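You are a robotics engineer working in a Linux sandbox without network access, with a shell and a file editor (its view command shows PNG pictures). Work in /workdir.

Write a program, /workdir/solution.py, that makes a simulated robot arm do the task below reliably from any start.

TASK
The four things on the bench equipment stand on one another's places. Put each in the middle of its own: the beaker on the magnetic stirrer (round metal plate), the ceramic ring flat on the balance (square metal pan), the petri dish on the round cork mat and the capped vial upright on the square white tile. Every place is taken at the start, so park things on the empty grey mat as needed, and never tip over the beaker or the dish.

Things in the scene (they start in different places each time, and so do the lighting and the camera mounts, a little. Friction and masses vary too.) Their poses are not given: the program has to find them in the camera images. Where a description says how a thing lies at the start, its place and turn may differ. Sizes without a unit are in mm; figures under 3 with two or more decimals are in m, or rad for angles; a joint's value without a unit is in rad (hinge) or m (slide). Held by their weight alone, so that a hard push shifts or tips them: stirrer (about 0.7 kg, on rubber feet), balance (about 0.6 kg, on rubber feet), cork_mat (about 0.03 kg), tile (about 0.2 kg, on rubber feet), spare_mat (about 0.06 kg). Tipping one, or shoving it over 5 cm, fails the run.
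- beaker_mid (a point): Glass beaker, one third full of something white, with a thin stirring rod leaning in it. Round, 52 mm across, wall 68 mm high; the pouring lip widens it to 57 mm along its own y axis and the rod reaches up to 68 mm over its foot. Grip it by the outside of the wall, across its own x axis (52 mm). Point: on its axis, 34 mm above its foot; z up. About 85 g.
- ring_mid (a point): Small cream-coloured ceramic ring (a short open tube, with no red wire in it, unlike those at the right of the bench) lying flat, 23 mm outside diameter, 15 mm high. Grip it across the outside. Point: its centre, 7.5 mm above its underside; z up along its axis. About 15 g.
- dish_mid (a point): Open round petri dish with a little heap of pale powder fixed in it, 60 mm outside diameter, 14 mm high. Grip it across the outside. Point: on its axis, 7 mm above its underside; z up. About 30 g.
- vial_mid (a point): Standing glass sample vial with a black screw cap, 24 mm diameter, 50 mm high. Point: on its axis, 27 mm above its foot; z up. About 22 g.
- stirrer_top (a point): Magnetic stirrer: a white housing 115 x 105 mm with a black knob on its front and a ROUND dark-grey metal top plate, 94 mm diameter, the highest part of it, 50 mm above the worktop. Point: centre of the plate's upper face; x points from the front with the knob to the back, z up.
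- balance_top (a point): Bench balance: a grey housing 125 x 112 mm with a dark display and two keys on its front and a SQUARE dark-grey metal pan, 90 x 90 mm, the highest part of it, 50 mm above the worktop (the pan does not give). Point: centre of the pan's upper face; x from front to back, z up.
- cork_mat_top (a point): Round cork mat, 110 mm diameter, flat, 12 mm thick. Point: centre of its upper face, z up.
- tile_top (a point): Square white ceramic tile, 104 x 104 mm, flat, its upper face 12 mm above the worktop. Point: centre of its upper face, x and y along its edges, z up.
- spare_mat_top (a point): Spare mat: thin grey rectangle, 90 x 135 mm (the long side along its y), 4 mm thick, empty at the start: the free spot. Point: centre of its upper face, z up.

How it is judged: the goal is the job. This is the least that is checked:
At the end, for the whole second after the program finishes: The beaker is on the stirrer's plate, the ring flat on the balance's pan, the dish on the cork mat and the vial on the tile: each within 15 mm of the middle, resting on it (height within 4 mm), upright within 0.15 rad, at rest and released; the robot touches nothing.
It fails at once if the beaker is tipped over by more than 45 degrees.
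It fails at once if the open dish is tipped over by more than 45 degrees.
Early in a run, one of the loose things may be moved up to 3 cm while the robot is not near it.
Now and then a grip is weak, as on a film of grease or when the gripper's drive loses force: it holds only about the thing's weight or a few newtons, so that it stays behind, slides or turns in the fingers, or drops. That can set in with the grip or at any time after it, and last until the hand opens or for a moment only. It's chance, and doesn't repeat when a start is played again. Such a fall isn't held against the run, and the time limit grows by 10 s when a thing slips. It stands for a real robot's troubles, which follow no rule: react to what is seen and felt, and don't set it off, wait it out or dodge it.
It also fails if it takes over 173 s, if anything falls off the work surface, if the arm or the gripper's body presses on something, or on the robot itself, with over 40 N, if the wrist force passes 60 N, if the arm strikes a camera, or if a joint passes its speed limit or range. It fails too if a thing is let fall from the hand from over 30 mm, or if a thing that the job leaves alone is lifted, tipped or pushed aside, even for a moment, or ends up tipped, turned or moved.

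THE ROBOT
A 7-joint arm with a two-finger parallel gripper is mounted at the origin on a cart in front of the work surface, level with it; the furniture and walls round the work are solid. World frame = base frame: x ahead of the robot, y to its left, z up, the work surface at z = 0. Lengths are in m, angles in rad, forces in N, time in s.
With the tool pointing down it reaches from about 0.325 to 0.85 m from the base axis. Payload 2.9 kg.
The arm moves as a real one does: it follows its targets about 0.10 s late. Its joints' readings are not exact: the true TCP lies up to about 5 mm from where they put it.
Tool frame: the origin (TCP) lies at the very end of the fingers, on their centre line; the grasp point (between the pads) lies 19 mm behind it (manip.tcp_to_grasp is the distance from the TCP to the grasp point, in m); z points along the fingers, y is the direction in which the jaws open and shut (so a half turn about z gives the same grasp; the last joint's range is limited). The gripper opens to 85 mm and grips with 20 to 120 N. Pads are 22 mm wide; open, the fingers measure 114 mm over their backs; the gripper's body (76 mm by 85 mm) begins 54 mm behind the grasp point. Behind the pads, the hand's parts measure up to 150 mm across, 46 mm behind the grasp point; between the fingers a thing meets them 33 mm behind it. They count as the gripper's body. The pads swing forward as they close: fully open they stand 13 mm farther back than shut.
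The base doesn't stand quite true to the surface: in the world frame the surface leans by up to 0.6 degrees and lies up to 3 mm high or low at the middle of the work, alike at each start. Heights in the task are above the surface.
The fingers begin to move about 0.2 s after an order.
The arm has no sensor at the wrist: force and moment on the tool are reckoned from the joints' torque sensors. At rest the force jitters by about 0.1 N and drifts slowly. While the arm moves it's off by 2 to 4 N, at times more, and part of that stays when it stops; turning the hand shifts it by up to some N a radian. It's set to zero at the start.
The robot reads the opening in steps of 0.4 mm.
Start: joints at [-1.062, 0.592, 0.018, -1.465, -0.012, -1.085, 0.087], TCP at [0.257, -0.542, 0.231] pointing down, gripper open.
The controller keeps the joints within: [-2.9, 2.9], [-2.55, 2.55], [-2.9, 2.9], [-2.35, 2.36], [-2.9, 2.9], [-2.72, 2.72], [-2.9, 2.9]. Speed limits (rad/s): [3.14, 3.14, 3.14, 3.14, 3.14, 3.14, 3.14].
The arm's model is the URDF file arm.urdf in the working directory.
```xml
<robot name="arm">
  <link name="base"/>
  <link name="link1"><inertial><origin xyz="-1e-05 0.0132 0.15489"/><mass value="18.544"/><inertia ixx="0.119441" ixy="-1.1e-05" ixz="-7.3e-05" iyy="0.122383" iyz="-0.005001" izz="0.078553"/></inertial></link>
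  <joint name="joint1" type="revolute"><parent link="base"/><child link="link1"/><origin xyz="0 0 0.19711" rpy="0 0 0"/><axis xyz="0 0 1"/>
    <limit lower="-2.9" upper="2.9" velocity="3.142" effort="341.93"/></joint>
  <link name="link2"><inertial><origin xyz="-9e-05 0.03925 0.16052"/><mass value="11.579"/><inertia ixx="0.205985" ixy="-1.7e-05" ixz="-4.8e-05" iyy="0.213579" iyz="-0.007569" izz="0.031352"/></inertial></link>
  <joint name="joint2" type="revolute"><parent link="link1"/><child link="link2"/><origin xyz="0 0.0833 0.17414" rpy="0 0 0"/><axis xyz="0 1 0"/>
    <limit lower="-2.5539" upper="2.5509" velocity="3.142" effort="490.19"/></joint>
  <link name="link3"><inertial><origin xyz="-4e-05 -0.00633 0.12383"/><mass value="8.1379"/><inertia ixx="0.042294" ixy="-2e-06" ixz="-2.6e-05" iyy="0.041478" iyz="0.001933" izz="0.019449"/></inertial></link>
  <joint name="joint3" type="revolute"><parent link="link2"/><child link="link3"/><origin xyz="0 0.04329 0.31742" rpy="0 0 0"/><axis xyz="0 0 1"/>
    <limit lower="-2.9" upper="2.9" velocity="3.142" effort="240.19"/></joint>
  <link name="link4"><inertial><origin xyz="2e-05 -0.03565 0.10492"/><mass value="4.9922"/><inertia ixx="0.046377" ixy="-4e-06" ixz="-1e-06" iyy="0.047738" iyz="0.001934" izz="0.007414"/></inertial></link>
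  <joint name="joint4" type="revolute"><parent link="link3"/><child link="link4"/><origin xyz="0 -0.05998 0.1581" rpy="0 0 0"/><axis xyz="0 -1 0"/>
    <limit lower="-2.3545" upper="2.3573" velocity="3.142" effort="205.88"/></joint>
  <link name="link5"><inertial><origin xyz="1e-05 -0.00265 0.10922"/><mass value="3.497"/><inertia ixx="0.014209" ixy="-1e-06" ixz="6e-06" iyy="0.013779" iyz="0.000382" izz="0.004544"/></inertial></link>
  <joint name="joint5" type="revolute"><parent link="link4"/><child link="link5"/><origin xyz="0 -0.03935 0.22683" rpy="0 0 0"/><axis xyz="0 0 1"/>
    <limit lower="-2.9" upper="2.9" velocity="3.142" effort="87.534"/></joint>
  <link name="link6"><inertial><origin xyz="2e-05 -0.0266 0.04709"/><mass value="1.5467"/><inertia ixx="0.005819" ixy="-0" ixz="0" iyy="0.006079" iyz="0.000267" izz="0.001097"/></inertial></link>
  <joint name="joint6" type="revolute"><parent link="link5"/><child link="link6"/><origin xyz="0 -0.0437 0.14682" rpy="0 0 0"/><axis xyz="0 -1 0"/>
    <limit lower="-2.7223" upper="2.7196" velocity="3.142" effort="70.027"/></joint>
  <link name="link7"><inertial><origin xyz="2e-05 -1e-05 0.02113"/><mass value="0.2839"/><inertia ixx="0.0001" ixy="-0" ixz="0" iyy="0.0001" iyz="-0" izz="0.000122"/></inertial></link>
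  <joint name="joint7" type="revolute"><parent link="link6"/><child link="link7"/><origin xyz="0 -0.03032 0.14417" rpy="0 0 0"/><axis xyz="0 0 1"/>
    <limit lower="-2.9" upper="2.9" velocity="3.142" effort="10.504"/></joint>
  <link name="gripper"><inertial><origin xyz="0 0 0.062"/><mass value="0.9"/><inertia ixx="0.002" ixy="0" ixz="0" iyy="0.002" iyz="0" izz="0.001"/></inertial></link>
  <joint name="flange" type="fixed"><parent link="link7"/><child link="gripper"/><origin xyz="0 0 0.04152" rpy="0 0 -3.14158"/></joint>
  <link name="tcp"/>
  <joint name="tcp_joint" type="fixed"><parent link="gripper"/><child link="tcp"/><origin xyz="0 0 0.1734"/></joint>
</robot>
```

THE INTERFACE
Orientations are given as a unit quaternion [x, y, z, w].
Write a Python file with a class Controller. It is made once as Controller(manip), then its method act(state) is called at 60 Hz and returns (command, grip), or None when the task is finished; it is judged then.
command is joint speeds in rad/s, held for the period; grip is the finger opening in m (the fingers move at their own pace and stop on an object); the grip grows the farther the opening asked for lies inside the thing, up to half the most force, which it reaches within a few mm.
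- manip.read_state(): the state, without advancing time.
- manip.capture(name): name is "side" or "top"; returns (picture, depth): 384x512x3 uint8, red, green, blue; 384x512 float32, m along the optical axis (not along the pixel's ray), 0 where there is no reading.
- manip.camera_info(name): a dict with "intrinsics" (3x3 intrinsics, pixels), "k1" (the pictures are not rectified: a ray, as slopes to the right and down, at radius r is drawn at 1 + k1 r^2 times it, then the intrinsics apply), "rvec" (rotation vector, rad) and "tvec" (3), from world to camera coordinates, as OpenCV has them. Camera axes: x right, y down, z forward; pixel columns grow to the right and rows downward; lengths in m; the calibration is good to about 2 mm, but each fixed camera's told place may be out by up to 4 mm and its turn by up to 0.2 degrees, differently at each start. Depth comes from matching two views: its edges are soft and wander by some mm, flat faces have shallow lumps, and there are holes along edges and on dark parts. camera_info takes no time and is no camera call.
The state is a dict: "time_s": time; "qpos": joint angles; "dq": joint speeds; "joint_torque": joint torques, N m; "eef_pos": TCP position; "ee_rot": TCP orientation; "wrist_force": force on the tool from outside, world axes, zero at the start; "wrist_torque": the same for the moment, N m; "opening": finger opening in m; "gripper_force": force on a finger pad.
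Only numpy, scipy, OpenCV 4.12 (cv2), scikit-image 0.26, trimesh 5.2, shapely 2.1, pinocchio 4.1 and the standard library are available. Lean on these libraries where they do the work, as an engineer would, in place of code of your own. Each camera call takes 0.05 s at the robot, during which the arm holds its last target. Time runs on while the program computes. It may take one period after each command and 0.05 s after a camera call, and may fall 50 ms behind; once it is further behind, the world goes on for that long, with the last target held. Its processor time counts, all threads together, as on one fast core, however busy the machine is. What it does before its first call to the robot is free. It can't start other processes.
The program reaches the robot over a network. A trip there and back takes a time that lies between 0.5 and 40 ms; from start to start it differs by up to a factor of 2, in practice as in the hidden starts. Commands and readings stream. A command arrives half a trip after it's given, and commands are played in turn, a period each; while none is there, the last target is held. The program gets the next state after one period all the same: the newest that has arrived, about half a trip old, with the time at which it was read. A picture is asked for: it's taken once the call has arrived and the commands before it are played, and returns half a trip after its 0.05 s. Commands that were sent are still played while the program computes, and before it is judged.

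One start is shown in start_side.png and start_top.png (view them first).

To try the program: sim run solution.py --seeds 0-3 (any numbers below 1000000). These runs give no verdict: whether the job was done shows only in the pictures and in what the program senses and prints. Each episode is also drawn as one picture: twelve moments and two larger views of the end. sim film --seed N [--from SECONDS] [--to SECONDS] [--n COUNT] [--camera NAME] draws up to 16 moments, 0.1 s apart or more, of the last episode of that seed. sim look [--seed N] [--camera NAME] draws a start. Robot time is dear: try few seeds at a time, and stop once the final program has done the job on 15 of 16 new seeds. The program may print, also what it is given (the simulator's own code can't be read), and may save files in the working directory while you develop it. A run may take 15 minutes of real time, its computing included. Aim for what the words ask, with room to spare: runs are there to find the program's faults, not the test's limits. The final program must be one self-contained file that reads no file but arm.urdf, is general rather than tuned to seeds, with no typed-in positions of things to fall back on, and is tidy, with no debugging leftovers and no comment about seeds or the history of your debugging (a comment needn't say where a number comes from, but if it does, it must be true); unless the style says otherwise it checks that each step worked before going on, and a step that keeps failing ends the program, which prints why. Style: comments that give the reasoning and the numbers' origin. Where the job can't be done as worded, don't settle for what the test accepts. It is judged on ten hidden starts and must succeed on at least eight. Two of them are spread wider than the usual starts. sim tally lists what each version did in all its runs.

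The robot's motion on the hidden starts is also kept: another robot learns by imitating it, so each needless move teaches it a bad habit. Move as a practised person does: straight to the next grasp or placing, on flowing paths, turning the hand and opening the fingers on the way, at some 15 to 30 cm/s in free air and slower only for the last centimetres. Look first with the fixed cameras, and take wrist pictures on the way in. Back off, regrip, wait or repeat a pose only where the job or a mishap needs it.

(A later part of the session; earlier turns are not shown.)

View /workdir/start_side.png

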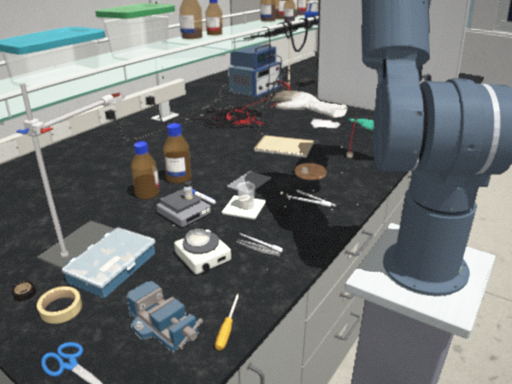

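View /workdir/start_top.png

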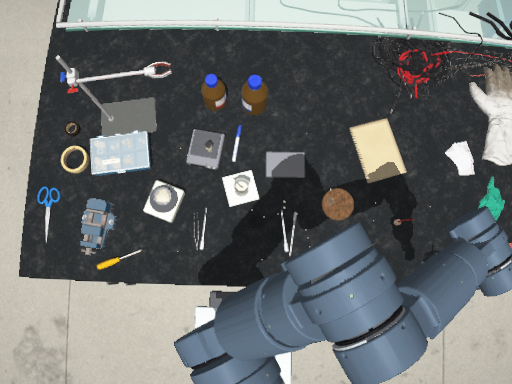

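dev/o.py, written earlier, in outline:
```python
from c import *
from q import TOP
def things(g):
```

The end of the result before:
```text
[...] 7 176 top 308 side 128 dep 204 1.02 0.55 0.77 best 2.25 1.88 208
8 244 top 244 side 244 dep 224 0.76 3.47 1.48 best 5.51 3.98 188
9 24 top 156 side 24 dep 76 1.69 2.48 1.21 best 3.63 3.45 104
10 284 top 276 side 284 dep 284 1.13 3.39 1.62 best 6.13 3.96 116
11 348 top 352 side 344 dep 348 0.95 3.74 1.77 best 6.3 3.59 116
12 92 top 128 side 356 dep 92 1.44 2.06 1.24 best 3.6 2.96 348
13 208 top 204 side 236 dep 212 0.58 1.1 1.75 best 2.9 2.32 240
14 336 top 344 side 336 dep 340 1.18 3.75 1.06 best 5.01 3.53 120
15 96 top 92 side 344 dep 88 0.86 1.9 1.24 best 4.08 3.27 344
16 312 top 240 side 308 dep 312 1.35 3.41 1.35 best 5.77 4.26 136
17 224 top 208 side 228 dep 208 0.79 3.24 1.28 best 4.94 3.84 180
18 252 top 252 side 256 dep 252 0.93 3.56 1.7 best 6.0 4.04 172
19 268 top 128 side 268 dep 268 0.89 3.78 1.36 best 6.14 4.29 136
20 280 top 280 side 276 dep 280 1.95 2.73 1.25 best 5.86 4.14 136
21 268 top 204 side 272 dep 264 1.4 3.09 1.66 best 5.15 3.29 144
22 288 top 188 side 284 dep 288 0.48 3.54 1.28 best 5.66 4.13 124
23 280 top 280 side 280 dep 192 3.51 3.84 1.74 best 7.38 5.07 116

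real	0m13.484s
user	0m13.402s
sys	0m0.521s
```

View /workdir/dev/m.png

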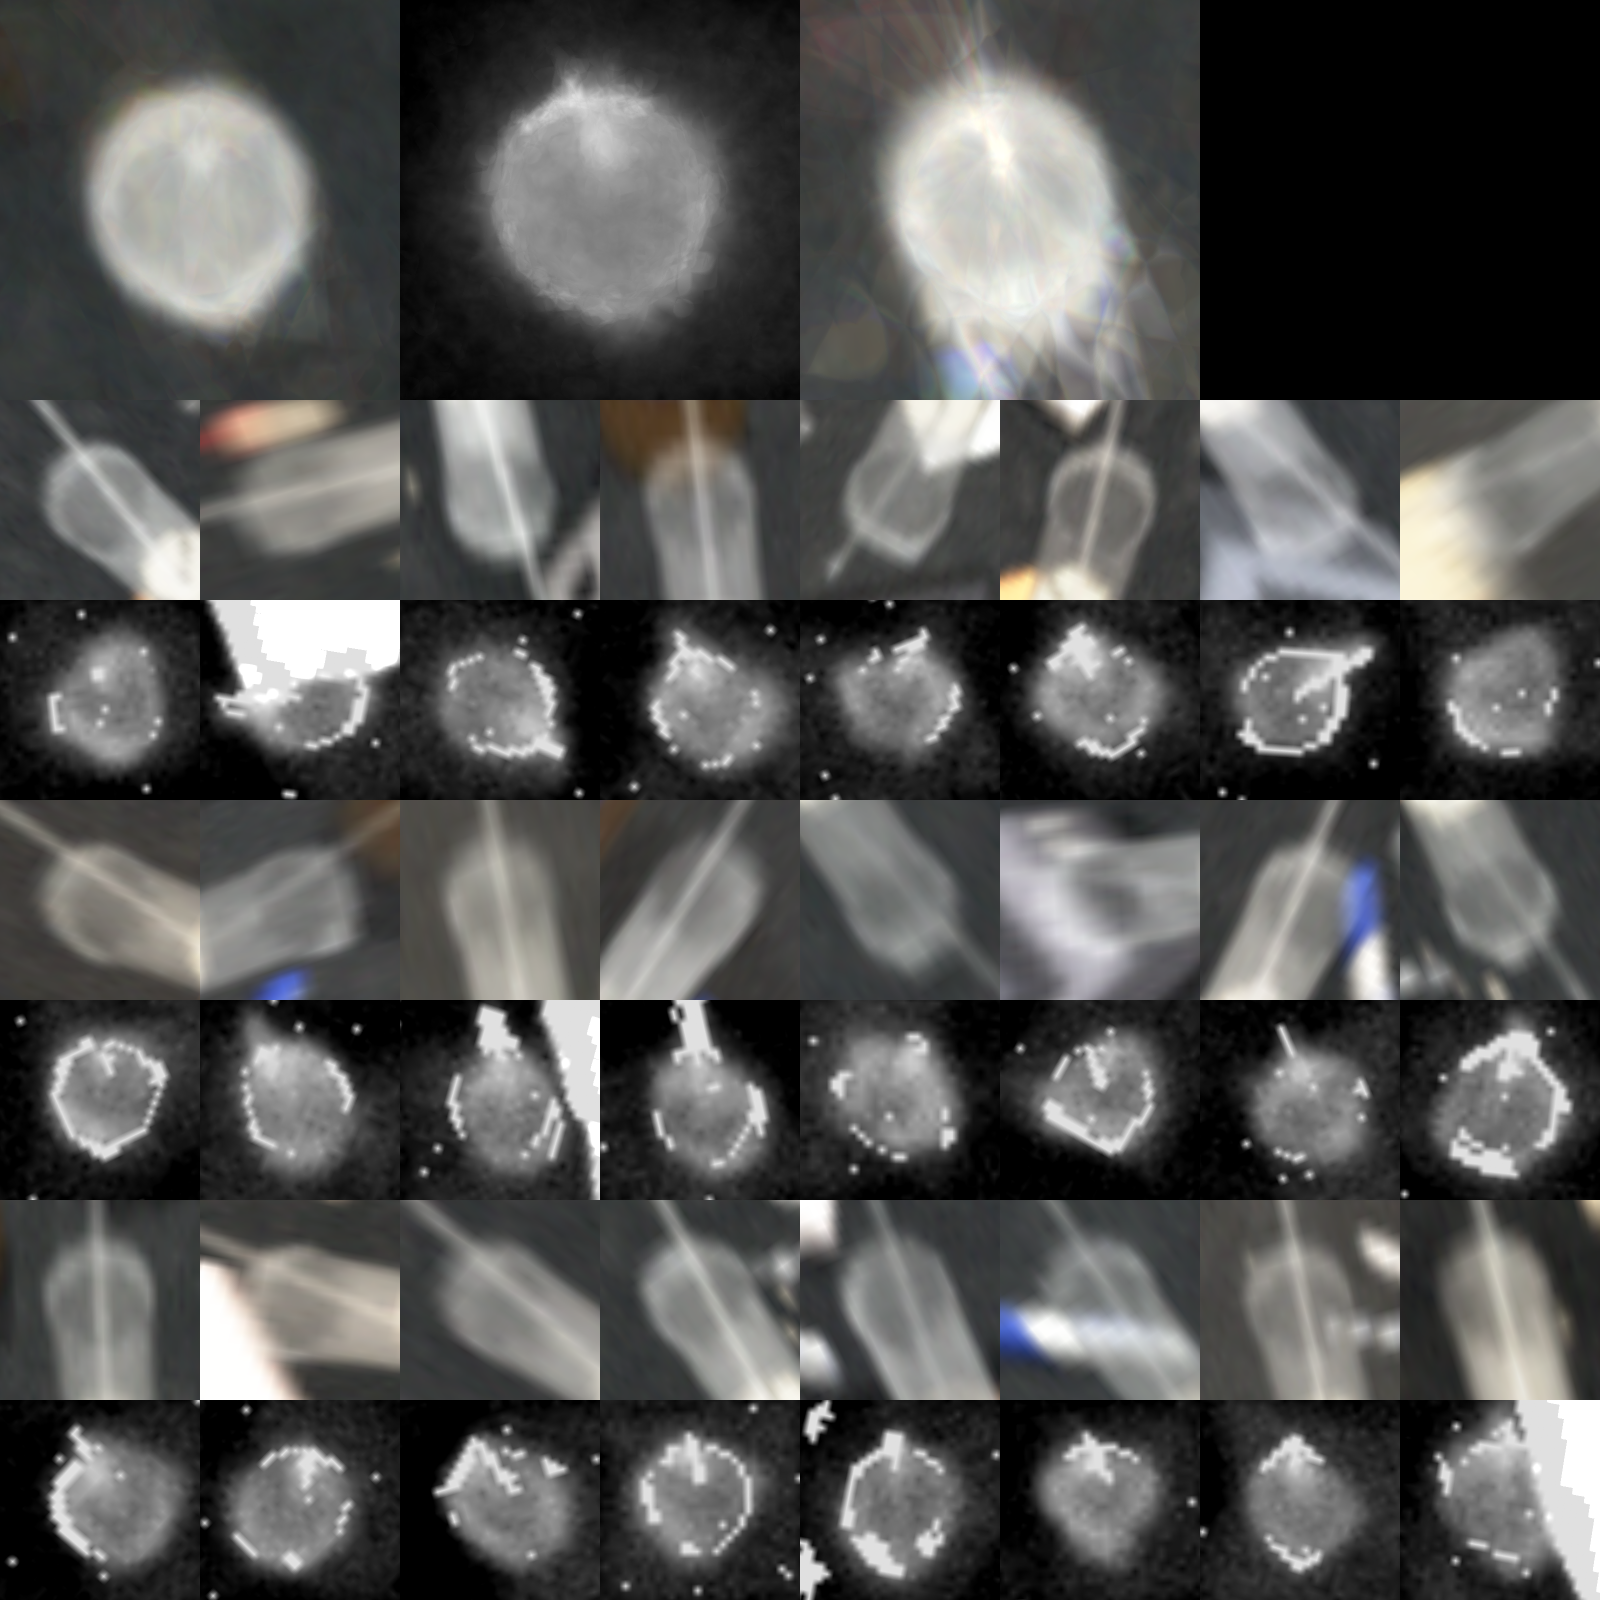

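```bash
cd /workdir/dev; cat > cl.py <<'E'
from o import *
img=np.zeros((900,1400,3),np.uint8)
f=lambda p:(int(700-p[1]*1000),int(1100-p[0]*1000))
for i in range(24):
    vs=load(i);v=vs[0];P=v.cam.c+v.cam.rays*v.depth[...,None]
    m=(v.h>.03)&(P[...,0]>.6)|((v.h>.03)&(P[...,1]>.4))
    for p in P[m][::3]:
        if abs(p[1])<.7 and .2<p[0]<1.09 and (p[0]>.76 or p[1]>.33):
            u,w=f(p);img[w,u]=cv2.applyColorMap(np.uint8([[min(p[2]/.5,1)*255]]),cv2.COLORMAP_TURBO)[0,0]
    if i<3:
        q=P[(v.h>.23)&(P[...,0]>.55)&(P[...,0]<1)&(P[...,1]>0.1)&(P[...,1]<.6)];k=q[:,1].argsort()[:5];print(q[k].round(3))
    for n,p in res[i].items(): cv2.circle(img,f(p[0] if p[0] is not None else p[1]),4,(255,255,255),-1)
for k in range(-6,7): cv2.line(img,f((0,k/10)),f((1.1,k/10)),(60,60,60))
for k in range(2,11): cv2.line(img,f((k/10,-1)),f((k/10,1)),(60,60,60))
cv2.imwrite('m.png',img)
print(sorted(round(min(np.hypot(*(a[1]-b[1])[:2]) for n,a in r.items() for k,b in r.items() if n!=k),3) for r in res.values()))
E
python3 cl.py
```

View /workdir/dev/m.png

```text
[[0.95  0.1   0.399]
 [0.973 0.1   0.374]
 [0.928 0.1   0.418]
 [0.927 0.101 0.415]
 [0.934 0.101 0.414]]
[[0.978 0.101 0.366]
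 [0.938 0.101 0.359]
 [0.959 0.101 0.385]
 [0.92  0.101 0.403]
 [0.988 0.101 0.361]]
[[0.974 0.1   0.373]
 [0.923 0.1   0.416]
 [0.927 0.1   0.415]
 [0.933 0.101 0.411]
 [0.983 0.101 0.364]]
[np.float64(0.147), np.float64(0.151), np.float64(0.152), np.float64(0.157), np.float64(0.157), np.float64(0.166), np.float64(0.167), np.float64(0.168), np.float64(0.171), np.float64(0.185), np.float64(0.185), np.float64(0.186), np.float64(0.188), np.float64(0.19), np.float64(0.194), np.float64(0.194), np.float64(0.196), np.float64(0.198), np.float64(0.209), np.float64(0.212), np.float64(0.213), np.float64(0.221), np.float64(0.223), np.float64(0.233)]
```

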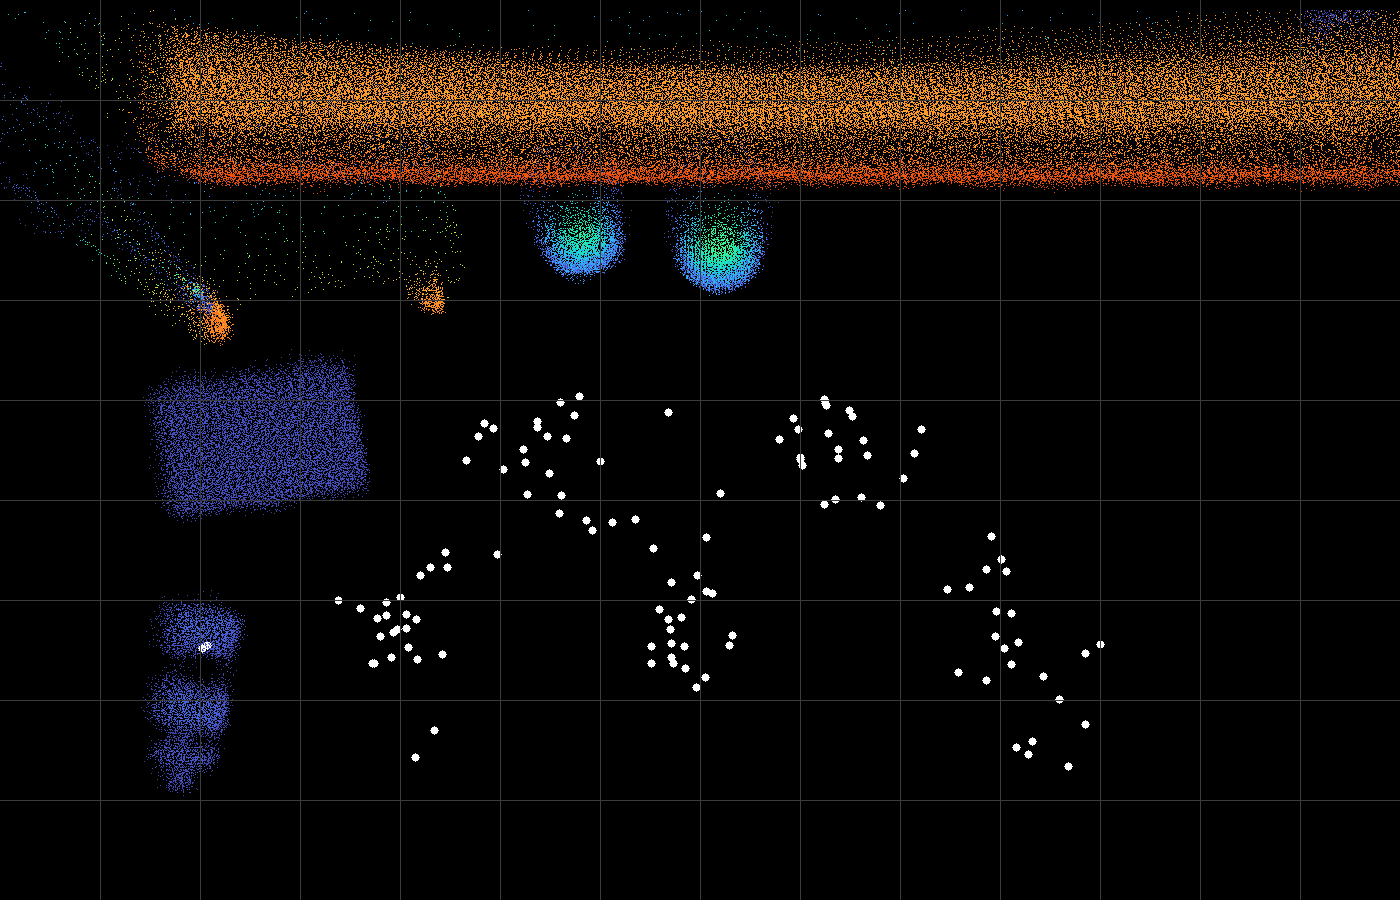

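```bash
cd /workdir; cat > solution.py <<'E'
"""Put the beaker, the ring, the dish and the vial each on its own place."""
from dataclasses import dataclass

import cv2
import numpy as np
import pinocchio as pin
from scipy.optimize import linear_sum_assignment

cv2.setNumThreads(1)  # The time of all threads counts, so more of them gain nothing.

DT = 1 / 60
START_JOINTS = np.array([-1.062, 0.592, 0.018, -1.465, -0.012, -1.085, 0.087])


class Failure(Exception):
    """The job can't be carried on; the message says why."""


def bench_z(xy):
    return -0.0035 + 0.0033 * (xy[0] - 0.55) + 0.003 * xy[1]


def distance(a, b):
    return float(np.hypot(a[0] - b[0], a[1] - b[1]))


def turn(yaw):
    return pin.rpy.rpyToMatrix(0.0, 0.0, float(yaw))


# --------------------------------------------------------------------------- shapes
ALL, NEAR, FAR = 0, 1, -1
BRIGHT, EITHER, DARK = 1, 0, -1


def _edge(points, normals, step, z, contrast, side):
    one = np.ones(len(points))
    return np.c_[points, z * one, -normals[:, 1] * step, normals[:, 0] * step, 0 * one,
                 side * normals, contrast * one]


def circle(radius, z, contrast, side=ALL):
    count = int(np.clip(2 * np.pi * radius / 0.007, 16, 36))
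    angle = (np.arange(count) + 0.5) * 2 * np.pi / count
    normals = np.c_[np.cos(angle), np.sin(angle)]
    return _edge(radius * normals, normals, 2 * np.pi * radius / count, z, contrast, side)


def rectangle(length, width, z, contrast, side=ALL, shift=0.0):
    along = np.linspace(-0.85, 0.85, 8)
    return np.vstack([
        _edge(np.c_[(nx - ny * along) * length / 2 + shift, (ny + nx * along) * width / 2],
              np.tile((nx, ny), (8, 1)), (width if nx else length) / 8, z, contrast, side)
        for nx, ny in ((1, 0), (0, 1), (-1, 0), (0, -1))])


def flanks(radius, low, high, contrast):
    count = max(3, int((high - low) / 0.005))
    step = (high - low) / count
    return np.array([[0, s * radius, low + (i + 0.5) * step, 0, 0, s * step, 0, 0, contrast]
                     for s in (1, -1) for i in range(count)])


@dataclass(eq=False)
class Station:
    name: str
    top: float
    symmetry: float
    shape: np.ndarray
    xy: np.ndarray = None
    yaw: float = 0.0
    foot: float = 0.0
    seen_from_above: bool = False


@dataclass(eq=False)
class Thing:
    name: str
    goal: str
    width: float
    height: float
    tips: float
    shape: np.ndarray
    symmetry: float = 0.0
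    xy: np.ndarray = None
    yaw: float = 0.0
    foot: float = 0.0
    seen_from_above: bool = False
    place: str = None


def make_stations():
    return {s.name: s for s in (
        Station("stirrer", 0.050, 2 * np.pi, np.vstack([
            rectangle(0.115, 0.105, 0.037, BRIGHT, ALL, -0.004),
            rectangle(0.115, 0.105, 0.007, BRIGHT, NEAR, -0.004),
            circle(0.047, 0.045, DARK, NEAR), circle(0.047, 0.050, EITHER, FAR)])),
        Station("balance", 0.050, 2 * np.pi, np.vstack([
            rectangle(0.125, 0.112, 0.033, BRIGHT, ALL, -0.010),
            rectangle(0.125, 0.112, 0.009, BRIGHT, NEAR, -0.010),
            rectangle(0.090, 0.090, 0.037, DARK, NEAR),
            rectangle(0.090, 0.090, 0.050, EITHER, FAR)])),
        Station("cork mat", 0.012, 0.0, np.vstack([
            circle(0.055, 0.012, BRIGHT), circle(0.055, 0.004, BRIGHT, NEAR)])),
        Station("tile", 0.012, np.pi / 2, np.vstack([
            rectangle(0.104, 0.104, 0.012, BRIGHT), rectangle(0.104, 0.104, 0.006, BRIGHT, NEAR)])),
        Station("spare mat", 0.004, np.pi, rectangle(0.090, 0.135, 0.004, BRIGHT)))}


def make_things():
    return {t.name: t for t in (
        Thing("beaker", "stirrer", 0.052, 0.068, 0.038, np.vstack([
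            circle(0.024, 0.0, EITHER, NEAR), circle(0.022, 0.024, BRIGHT),
            flanks(0.024, 0.0, 0.024, EITHER), flanks(0.025, 0.030, 0.064, EITHER),
            circle(0.026, 0.068, EITHER, FAR)])),
        Thing("ring", "balance", 0.023, 0.015, 0.003, np.vstack([
            circle(0.0115, 0.0, EITHER, NEAR), circle(0.0115, 0.015, EITHER),
            flanks(0.0115, 0.0, 0.015, EITHER)])),
        Thing("dish", "cork mat", 0.060, 0.014, 0.003, np.vstack([
            circle(0.030, 0.0, BRIGHT, NEAR), circle(0.030, 0.014, BRIGHT, FAR),
            flanks(0.030, 0.0, 0.014, BRIGHT), circle(0.022, 0.003, BRIGHT)])),
        Thing("vial", "tile", 0.024, 0.050, 0.014, np.vstack([
            circle(0.011, 0.0, BRIGHT, NEAR), flanks(0.011, 0.0, 0.036, BRIGHT),
            circle(0.010, 0.040, DARK, NEAR), circle(0.010, 0.050, DARK, FAR)])))}


# --------------------------------------------------------------------------- pictures
class Camera:
    def __init__(self, name, info):
        self.name = name
        matrix = np.array(info["intrinsics"], float)
        self.focal, self.middle, self.k1 = np.diag(matrix)[:2], matrix[:2, 2], float(info["k1"])
        self.rotation = cv2.Rodrigues(np.array(info["rvec"], float))[0]
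        self.centre = -self.rotation.T @ np.array(info["tvec"], float)
        pixels = np.dstack(np.meshgrid(np.arange(512.0), np.arange(384.0))).reshape(-1, 1, 2)
        slopes = cv2.undistortPoints(pixels, matrix, np.array([self.k1, 0, 0, 0])).reshape(384, 512, 2)
        self.rays = (np.dstack([slopes, np.ones((384, 512))]) @ self.rotation).astype(np.float32)
        self.depth_scale = None

    def project(self, points):
        local = (points - self.centre) @ self.rotation.T
        slopes = local[..., :2] / local[..., 2:]
        return slopes * (1 + self.k1 * (slopes ** 2).sum(-1, keepdims=True)) * self.focal + self.middle

    def level(self, depth):
        rays, depth = self.rays[::4, ::4], depth[::4, ::4]
        x, y, z = np.moveaxis(self.centre + rays * depth[..., None], -1, 0)
        bench = (depth > 0) & (x > 0.3) & (x < 0.9) & (abs(y) < 0.5) & (abs(z) < 0.03)
        rays, z = rays[bench], z[bench]
        scale = self.centre[2] / (self.centre[2] - z)
        inliers = abs(z - np.median(z)) < 0.008
        for _ in range(2):
            plane = np.linalg.lstsq(rays[inliers], scale[inliers], rcond=None)[0]
            inliers = abs(rays @ plane - scale) < 0.005
        self.depth_scale = self.rays @ plane.astype(np.float32)

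    def sensitivity(self, point):
        ray = point - self.centre
        return np.c_[np.eye(2), -ray[:2] / ray[2]] @ np.c_[np.eye(3), -pin.skew(ray)]

    def correct(self, error):
        rotation = pin.exp3(error[3:])
        self.centre = self.centre + error[:3]
        self.rotation = self.rotation @ rotation.T
        self.rays = self.rays @ rotation.T.astype(np.float32)


def sample(image, pixels):
    shape = pixels.shape[:-1]
    flat = pixels.reshape(-1, shape[-1], 2).astype(np.float32, copy=False)
    values = cv2.remap(image, flat, None, cv2.INTER_LINEAR, borderMode=cv2.BORDER_REPLICATE)
    return values.reshape(shape + image.shape[2:])


class View:
    def __init__(self, camera, picture, depth, hand_corners):
        self.camera = camera
        if camera.depth_scale is None:
            camera.level(depth)
        self.colour = picture.astype(np.float32)
        self.depth = depth * camera.depth_scale
        self.height = np.float32(camera.centre[2]) + camera.rays[..., 2] * self.depth
        self.height[depth == 0] = np.nan
        robot = (self.height > 0.22).astype(np.uint8)
        for corners in hand_corners:
            cv2.fillConvexPoly(robot, cv2.convexHull(camera.project(corners).round().astype(np.int32)), 1)
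        if camera.name == "top":
            robot = cv2.dilate(robot, np.ones((7, 7), np.uint8))
        self.robot = robot > 0
        red, green, blue = cv2.split(cv2.GaussianBlur(np.sqrt(self.colour), (0, 0), 0.6))
        self.tone = (red + green + blue) / 3
        self.slopes = cv2.merge([cv2.Sobel(channel, -1, dx, 1 - dx, ksize=1, scale=0.5)
                                 for channel in (self.tone, red - blue) for dx in (1, 0)])
        self.slopes[self.robot] = 0

    def outline(self, shape, xy, yaws, foot):
        if yaws is None:
            yaws = [np.arctan2(self.camera.centre[1] - xy[1], self.camera.centre[0] - xy[0])]
        turns = np.array([turn(yaw).T for yaw in yaws])
        points = shape[:, :3] @ turns + np.r_[xy, bench_z(xy) + foot]
        pixels = self.camera.project(points)
        along = self.camera.project(points + shape[:, 3:6] @ turns) - pixels
        length = np.linalg.norm(along, axis=-1) + 1e-9
        facing = ((shape[:, 6:8] @ turns[:, :2, :2]) * (self.camera.centre - points)[..., :2]).sum(-1) >= 0
        weights = length * facing
        return pixels, along[..., ::-1] * [1, -1] / length[..., None], weights / weights.sum(-1, keepdims=True)

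    def shows(self, item):
        pixels, _, weights = self.outline(item.shape, item.xy, [item.yaw] if item.symmetry else None, item.foot)
        u, v = np.clip(pixels[0].round().astype(int), 0, [511, 383]).T
        hidden = self.robot[v, u] | (self.height[v, u] > item.foot + item.shape[:, 2].max() + 0.025)
        return weights[0] @ hidden < 0.3

    def match(self, shape, xy, yaws, foot, offsets):
        pixels, normals, weights = (a.astype(np.float32) for a in self.outline(shape, xy, yaws, foot))
        centre = np.r_[xy, foot + shape[:, 2].mean()]
        shifts = self.camera.project(centre + np.pad(offsets, ((0, 0), (0, 1)))) - self.camera.project(centre)
        slopes = sample(self.slopes, pixels[:, None] + shifts.astype(np.float32)[None, :, None])
        nx, ny = normals[:, None, :, 0], normals[:, None, :, 1]
        contrast = shape[:, 8].astype(np.float32)
        strength = 0
        for k, sign in ((0, contrast), (2, 0 * contrast)):
            across = slopes[..., k] * nx + slopes[..., k + 1] * ny
            along = abs(slopes[..., k] * ny - slopes[..., k + 1] * nx)
            strength = strength + np.maximum(np.where(sign == 0, abs(across), sign * across) - 0.5 * along, 0)
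        return (np.arcsinh(strength / 0.25) * weights[:, None]).sum(-1)


def disc_grid(radius, step):
    ticks = np.arange(-round(radius / step), round(radius / step) + 1) * step
    offsets = np.dstack(np.meshgrid(ticks, ticks)).reshape(-1, 2)
    return offsets[np.hypot(*offsets.T) <= radius + step / 2]


@dataclass
class Fit:
    xy: np.ndarray
    yaw: float
    score: float


def fit(views, item, xy, foot, radius, any_yaw=False):
    yaw = item.yaw
    coarse = np.arange(0, item.symmetry, 0.1) if any_yaw else [0.0]
    for radius, step, turns in ((radius, 0.004 if isinstance(item, Station) else 0.002, coarse),
                                (0.004, 0.0015, np.linspace(-0.07, 0.07, 5)),
                                (0.0012, 0.0004, np.linspace(-0.02, 0.02, 5))):
        offsets = disc_grid(radius, step)
        yaws = yaw + np.asarray(turns) if item.symmetry else None
        scores = np.mean([view.match(item.shape, xy, yaws, foot, offsets) for view in views], axis=0)
        i, j = np.unravel_index(scores.argmax(), scores.shape)
        xy = xy + offsets[j]
        yaw = yaws[i] if item.symmetry else yaw
    return Fit(xy, yaw, float(scores[i, j]))


# --------------------------------------------------------------------------- the scene
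CELL = 0.005
PLAN = np.dstack(np.meshgrid(np.arange(0.2, 0.95, CELL), np.arange(-0.7, 0.7, CELL), indexing="ij"))


def annulus(inner, outer):
    ticks = np.arange(-round(outer / CELL), round(outer / CELL) + 1) * CELL
    radius = np.hypot(*np.meshgrid(ticks, ticks))
    kernel = ((radius >= inner) & (radius <= outer)).astype(np.float32)
    return kernel / kernel.sum()


def patches(views, top, belongs, count, taken):
    evidence = 0
    for view in views:
        seen = ~view.robot & (view.height < (1.0 if view.camera.name == "top" else top + 0.02))
        yes = seen & (abs(view.height - top) < 0.023) & belongs(*cv2.split(view.colour))
        pixels = view.camera.project(np.pad(PLAN, ((0, 0), (0, 0), (0, 1)), constant_values=top))
        evidence = evidence + sample(np.dstack([yes, seen]).astype(np.float32), pixels)
    inside, around = (cv2.filter2D(evidence, -1, annulus(*radii)) for radii in ((0.025, 0.052), (0.072, 0.088)))
    score = inside[..., 0] / (inside[..., 1] + 0.1) - around[..., 0] / (around[..., 1] + 0.1)
    reach = np.linalg.norm(PLAN, axis=-1)
    score[(reach < 0.3) | (reach > 0.86)] = 0
    found = []
    while len(found) < count:
        for xy in list(taken) + [xy for xy, _ in found]:
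            score[np.linalg.norm(PLAN - xy, axis=-1) < 0.095] = 0
        best = np.unravel_index(score.argmax(), score.shape)
        found.append((PLAN[best], float(score[best])))
    return found


def rod_direction(views, beaker):
    angles = np.radians(np.arange(0, 360, 4))
    heading = np.c_[np.cos(angles), np.sin(angles)][:, None]

    def rod(view, low, high, shift=0.0):
        z = np.linspace(low, high, 12)
        plan = beaker.xy + shift + heading * (0.013 + 0.49 * (z - 0.068))[:, None]
        return view.camera.project(np.dstack([plan, np.tile(bench_z(beaker.xy) + beaker.foot + z, (len(angles), 1))]))

    def line(view, pixels):
        along = pixels[:, -1:] - pixels[:, :1]
        aside = 1.8 * along[..., ::-1] * [1, -1] / np.linalg.norm(along, axis=-1, keepdims=True)
        on, left, right = (sample(view.tone, pixels + k * aside) for k in (0, 1, -1))
        return np.arcsinh(np.maximum(on - np.maximum(left, right), 0) / 0.2).mean(-1)

    score = 0
    for view in views:
        if view.camera.name == "top":
            height = np.clip(np.nan_to_num(view.height - beaker.foot, nan=0.06), 0, 0.08).astype(np.float32)
            height[view.robot] = 0.03
            score = score + 70 * np.mean([sample(height, rod(view, 0.07, 0.11, shift)).mean(-1)
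                                          for shift in disc_grid(0.003, 0.003)], axis=0)
        else:
            score = score + np.max([0.5 * line(view, rod(view, 0.03, 0.07, shift))
                                    + line(view, rod(view, 0.075, 0.11, shift))
                                    - line(view, rod(view, 0.115, 0.13, shift))
                                    for shift in disc_grid(0.0015, 0.0015)], axis=0)
    return float(angles[np.argmax(score)])


class Scene:
    def __init__(self, views):
        self.stations, self.things = make_stations(), make_things()
        self._align_cameras(views, self._find_stations(views))
        for station in self.stations.values():
            self.track_station(station, views, 0.016)
        self._find_things(views)
        self.clutter = self._find_clutter(views[0])

    def _find_stations(self, views):
        dark = np.median(views[0].colour[abs(views[0].height) < 0.008])
        groups = (
            (("stirrer", "balance"), 0.045, lambda r, g, b: b < 1.35 * r),
            (("cork mat",), 0.010, lambda r, g, b: (r > 1.5 * b) & (g > dark)),
            (("tile", "spare mat"), 0.008, lambda r, g, b: (g > 1.3 * dark) & (r < 1.25 * b) & (b < 1.35 * r)))
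        sightings = {}
        for names, top, belongs in groups:
            spots = patches(views, top, belongs, len(names) + 1, [self.stations[name].xy for name in sightings])
            spots = [(xy, score) for xy, score in spots if score > 0.75 * spots[0][1] - 0.1]
            fits = {}
            for name in names:
                station = self.stations[name]
                for k, (station.xy, _) in enumerate(spots):
                    fits[name, k] = {view.camera.name: fit([view], station, station.xy, 0.0, 0.024, any_yaw=True)
                                     for view in views if view.shows(station)}
            scores = np.array([[score * np.mean([f.score for f in fits[name, k].values()] or [0])
                                for k, (_, score) in enumerate(spots)] for name in names])
            self.dbg = getattr(self, "dbg", []) + [([round(s, 2) for _, s in spots], scores.round(2).tolist())]
            chosen = dict(zip(*linear_sum_assignment(-scores)))
            for i, name in enumerate(names):
                if i not in chosen or scores[i, chosen[i]] < 0.5:
                    raise Failure(f"the {name} can't be seen")
                sightings[name] = fits[name, chosen[i]]
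                best = sightings[name].get("top") or sightings[name]["side"]
                self.stations[name].xy, self.stations[name].yaw = best.xy, best.yaw
        return sightings

    def _align_cameras(self, views, sightings):
        top, side = (view.camera for view in views)
        spread = np.tile([0.0018] * 3 + [0.0016] * 3, 2)
        rows, gaps = [], []
        for name, seen in sightings.items():
            if len(seen) == 2:
                point = np.r_[seen["top"].xy, self.stations[name].top]
                rows.append(np.c_[-top.sensitivity(point), side.sensitivity(point)] * spread / 0.0015)
                gaps.append((seen["top"].xy - seen["side"].xy) / 0.0015)
        if rows:
            rows, gaps = np.array(rows), np.array(gaps)
            trust = np.ones(len(rows))
            for _ in range(5):
                a, b = (rows * trust[:, None, None]).reshape(-1, 12), (gaps * trust[:, None]).ravel()
                errors = np.linalg.solve(a.T @ a + np.eye(12), a.T @ b)
                trust = 1 / np.sqrt(1 + ((rows @ errors - gaps) ** 2).sum(-1) / 4)
            self.dbg.append(((rows @ errors - gaps) * 1.5).round(1).tolist())
            top.correct((errors * spread)[:6])
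            side.correct((errors * spread)[6:])

    def _find_things(self, views):
        places = [s for s in self.stations.values() if s.name != "spare mat"]
        things = list(self.things.values())
        fits, scores = {}, np.zeros((4, 4))
        for j, place in enumerate(places):
            clear = [view for view in views if view.shows(place)] or views
            for i, thing in enumerate(things):
                found = fits[i, j] = fit(clear, thing, place.xy, place.top, 0.04)
                probe = np.c_[found.xy + disc_grid(0.004, 0.004), np.full(9, place.top + 0.036)]
                rise = np.mean([sample(np.nan_to_num(view.height, nan=place.top + 0.03), view.camera.project(probe))
                                for view in clear]) - place.top
                scores[i, j] = found.score + 0.5 * ((rise > 0.02) == (thing.height > 0.036))
        self.dbg.append(scores.round(1).tolist())
        for i, j in zip(*linear_sum_assignment(-scores)):
            thing, place = things[i], places[j]
            thing.xy, thing.foot, thing.place = fits[i, j].xy, place.top, place.name
            self.track_thing(thing, views)

    def _find_clutter(self, top):
        near_robot = cv2.dilate(top.robot.astype(np.uint8), np.ones((9, 9), np.uint8)) > 0
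        raised = (top.height > 0.02) & ~near_robot
        points = np.c_[top.camera.centre[:2] + top.camera.rays[raised][:, :2] * top.depth[raised][:, None],
                       top.height[raised]][::3]
        keep = np.hypot(points[:, 0], points[:, 1]) < 0.95
        for station in self.stations.values():
            keep &= np.linalg.norm(points[:, :2] - station.xy, axis=1) > 0.10
        return points[keep]

    def track_station(self, station, views, radius=0.036):
        views = [view for view in views if view.shows(station)][:1]
        if not views:
            return
        above = views[0].camera.name == "top"
        found = fit(views, station, station.xy, 0.0, radius)
        here = fit(views, station, station.xy, 0.0, 0.0)
        moved = found.score > 1.25 * here.score
        if moved or above or not station.seen_from_above:
            best = found if moved or radius < 0.02 else here
            station.xy, station.yaw, station.seen_from_above = best.xy, best.yaw, above

    def track_thing(self, thing, views, radius=0.036):
        views = [view for view in views if view.shows(thing)]
        if not views:
            return None
        above = views[0].camera.name == "top"
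        found = fit(views, thing, thing.xy, thing.foot, radius)
        here = fit(views, thing, thing.xy, thing.foot, 0.0)
        moved = found.score > 1.25 * here.score
        if moved or above or not thing.seen_from_above:
            thing.xy, thing.seen_from_above = (found if moved else here).xy, above
            if thing.name == "beaker":
                thing.yaw = rod_direction(views, thing)
        return (found if moved else here).score
E
cat > dev/h.py <<'E'
import sys,pickle,time,importlib,numpy as np,cv2,glob
sys.path.insert(0,'/workdir')
import solution as S
def views(i,k=0):
    d=pickle.load(open(f'/workdir/dev/data/s{i}.pkl','rb'))
    return [S.View(S.Camera(c,d[c+'_info']),*d[c][k],[]) for c in ('top','side')]
def draw(v,sc,z=2):
    im=cv2.resize(v.colour[...,::-1].astype(np.uint8),None,fx=z,fy=z,interpolation=cv2.INTER_CUBIC)
    cols=((0,0,255),(0,255,0),(255,0,0),(255,0,255),(0,255,255))
    for grp in (sc.stations,sc.things):
        for it,col in zip(grp.values(),cols):
            px,_,w=v.outline(it.shape,it.xy,[it.yaw] if it.symmetry else None,it.foot)
            for u in px[0][w[0]>0]:
                x,y=((u+.5)*z-.5).round().astype(int)
                if 0<=y<im.shape[0] and 0<=x<im.shape[1]: im[y,x]=col
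    return im
if __name__=='__main__':
    rows=[];a,b=int(sys.argv[1]),int(sys.argv[2])
    for i in range(a,b):
        vs=views(i);t=time.time();sc=S.Scene(vs);t=time.time()-t
        print(i,round(t,2),[(n,t.place) for n,t in sc.things.items()],round(np.degrees(sc.things['beaker'].yaw)),[round(np.degrees((s.yaw+np.pi)%(2*np.pi)-np.pi)) for s in list(sc.stations.values())[:2]],len(sc.clutter))
        print('   ',sc.dbg[:4]);M=np.array(sc.dbg[4])
        import itertools
        tot=sorted(sum(M[k,p[k]] for k in range(4)) for p in itertools.permutations(range(4)));print('    margin',round(tot[-1]-tot[-2],1))
        rows.append(draw(vs[1],sc)[280:600,280:780])
    cv2.imwrite('/workdir/dev/m.png',np.vstack([np.hstack(rows[i:i+4]) for i in range(0,len(rows),4)]))
E
cd dev; python3 h.py 0 24
```

View /workdir/dev/m.png

```text
0 0.87 [('beaker', 'cork mat'), ('ring', 'tile'), ('dish', 'stirrer'), ('vial', 'balance')] 264 [-19, 9] 1668
    [([0.79, 0.67, 0.53], [[2.02, 0.95, 0.77], [1.76, 1.37, 0.77]]), ([0.76], [[2.3]]), ([0.8, 0.63], [[2.44, 1.07], [1.4, 1.69]]), [[0.0, -1.1], [-0.0, -0.1], [-0.6, -0.3], [0.5, 2.1], [-0.3, 0.3]]]
    margin 0.7
1 0.8 [('beaker', 'cork mat'), ('ring', 'tile'), ('dish', 'balance'), ('vial', 'stirrer')] 280 [18, -4] 1573
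    [([0.84, 0.78, 0.61], [[2.1, 1.41, 0.81], [1.74, 1.74, 0.78]]), ([0.79], [[1.95]]), ([0.77, 0.72], [[2.38, 1.07], [1.45, 1.81]]), [[-0.1, -0.5], [-1.0, 0.3], [0.1, 0.7], [1.8, -2.5]]]
    margin 0.9
2 0.82 [('beaker', 'cork mat'), ('ring', 'tile'), ('dish', 'balance'), ('vial', 'stirrer')] 332 [-18, -18] 1611
    [([0.72, 0.7, 0.54], [[1.74, 1.17, 0.79], [1.46, 1.47, 0.82]]), ([0.77], [[2.29]]), ([0.8, 0.78], [[2.41, 1.4], [1.57, 2.21]]), [[3.1, -1.5], [0.0, -1.3], [-1.8, 3.2], [0.0, 3.8], [-0.5, -0.8]]]
    margin 1.0
3 0.89 [('beaker', 'tile'), ('ring', 'cork mat'), ('dish', 'balance'), ('vial', 'stirrer')] 308 [3, -13] 1618
    [([0.79, 0.78, 0.57], [[2.0, 1.4, 0.81], [1.68, 1.8, 0.81]]), ([0.87], [[2.4]]), ([0.76, 0.74], [[1.41, 2.19], [2.01, 1.27]]), [[0.6, 1.3], [-1.8, 0.5], [-1.1, -1.3], [0.7, 1.5], [1.3, -1.7]]]
    margin 1.3
4 0.93 [('beaker', 'tile'), ('ring', 'cork mat'), ('dish', 'balance'), ('vial', 'stirrer')] 164 [-17, -13] 1695
    [([0.76, 0.76, 0.55], [[1.37, 1.86, 0.78], [1.64, 1.55, 0.81]]), ([0.88], [[2.84]]), ([0.53, 0.46, 0.36], [[0.95, 1.4, 0.42], [1.46, 0.7, 0.51]]), [[-0.4, -0.2], [-2.4, -1.1], [1.0, 0.5], [0.1, -0.4], [1.9, 1.3]]]
    margin 1.2
5 0.9 [('beaker', 'cork mat'), ('ring', 'tile'), ('dish', 'stirrer'), ('vial', 'balance')] 328 [-8, -19] 1551
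    [([0.79, 0.74, 0.57], [[1.93, 1.31, 0.79], [1.65, 1.62, 0.83]]), ([0.74], [[2.36]]), ([0.82, 0.76], [[2.51, 1.38], [1.28, 2.29]]), [[0.4, -0.1], [-1.2, 0.1], [0.5, -1.3], [0.7, 1.3], [-0.0, -0.2]]]
    margin 0.9
6 0.84 [('beaker', 'tile'), ('ring', 'cork mat'), ('dish', 'balance'), ('vial', 'stirrer')] 52 [9, -7] 1092
    [([0.79, 0.65, 0.55], [[1.33, 0.65, 0.79], [1.68, 0.67, 0.79]]), ([0.89], [[2.8]]), ([0.81, 0.78, 0.6], [[2.32, 1.4, 1.04], [1.33, 2.26, 0.0]]), [[24.1, -4.5], [-0.8, -1.3], [0.7, -0.2], [-0.4, 1.7], [-0.1, 0.2]]]
    margin 0.8
Traceback (most recent call last):
  File "/workdir/dev/h.py", line 20, in <module>
    vs=views(i);t=time.time();sc=S.Scene(vs);t=time.time()-t
                                 ~~~~~~~^^^^
  File "/workdir/solution.py", line 322, in __init__
    self._align_cameras(views, self._find_stations(views))
                               ~~~~~~~~~~~~~~~~~~~^^^^^^^
  File "/workdir/solution.py", line 350, in _find_stations
    raise Failure(f"the {name} can't be seen")
solution.Failure: the tile can't be seen
```

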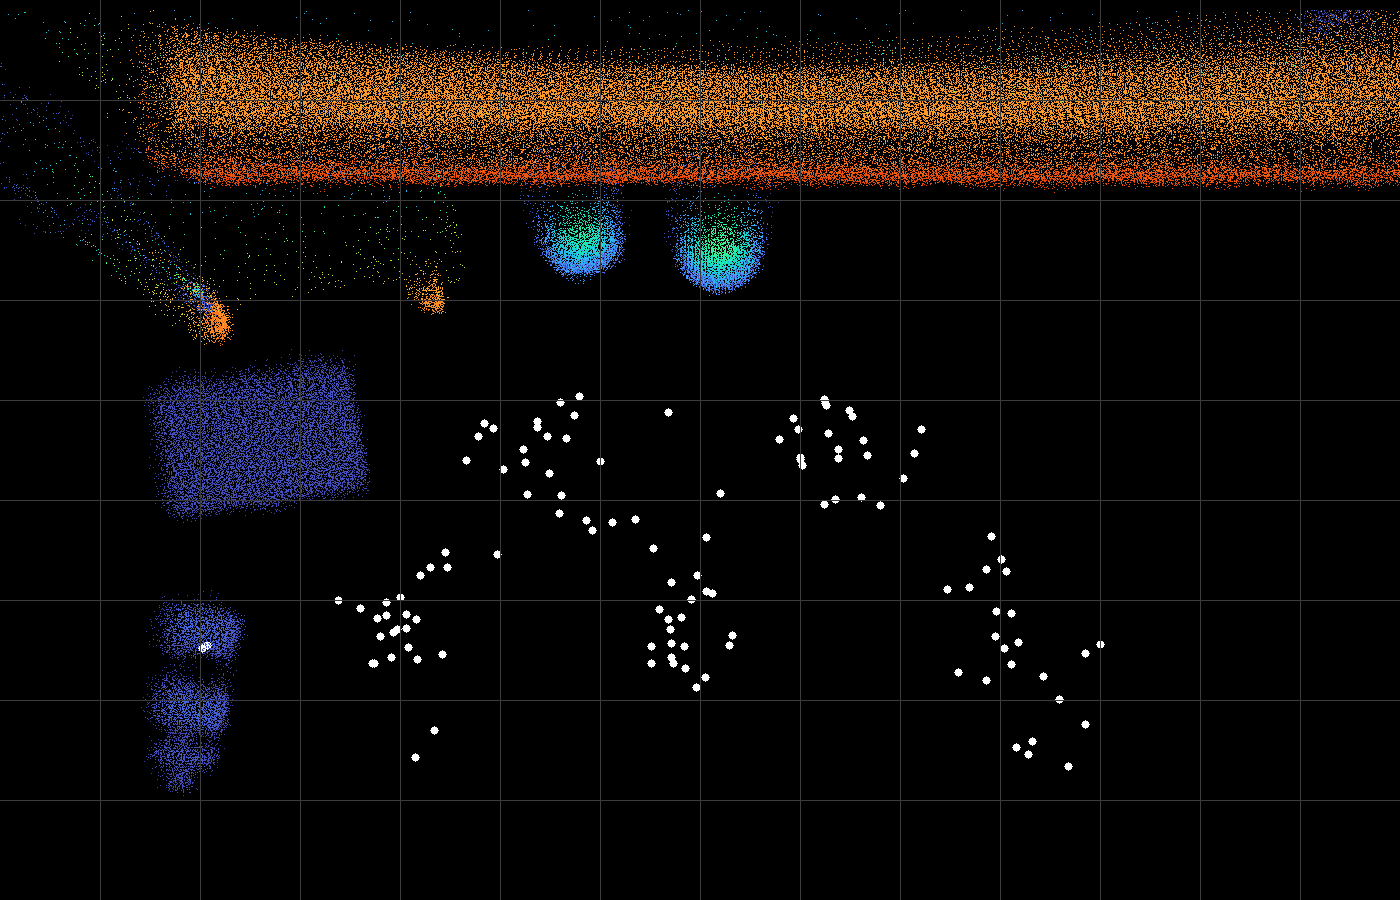

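```bash
cd /workdir/dev; cat > d1.py <<'E'
from h import *
rows=[]
for i in (4,6,7,11,14,19):
    vs=views(i);r=[]
    dark=np.median(vs[0].colour[abs(vs[0].height) < 0.008]);print(dark,np.median(vs[1].colour[abs(vs[1].height) < 0.008]))
    for top,bel in ((.045,lambda r,g,b:b<1.35*r),(.008,lambda r, g, b: (g > 1.3 * dark) & (r < 1.25 * b) & (b < 1.35 * r))):
      for view in vs:
        seen = ~view.robot & (view.height < (1.0 if view.camera.name == "top" else top + 0.02))
        yes = seen & (abs(view.height - top) < 0.023) & bel(*cv2.split(view.colour))
        px = view.camera.project(np.pad(S.PLAN, ((0, 0), (0, 0), (0, 1)), constant_values=top))
        r.append(S.sample(np.dstack([yes,yes,seen]).astype(np.float32),px)[::-1,::-1]*255)
    rows.append(np.hstack(r))
cv2.imwrite('m.png',cv2.resize(np.vstack(rows).astype(np.uint8),None,fx=1.6,fy=1.6))
E
python3 d1.py
```

View /workdir/dev/m.png

```text
51.0 61.0
57.0 57.0
51.0 61.0
48.0 54.0
50.0 56.0
53.0 56.0
```

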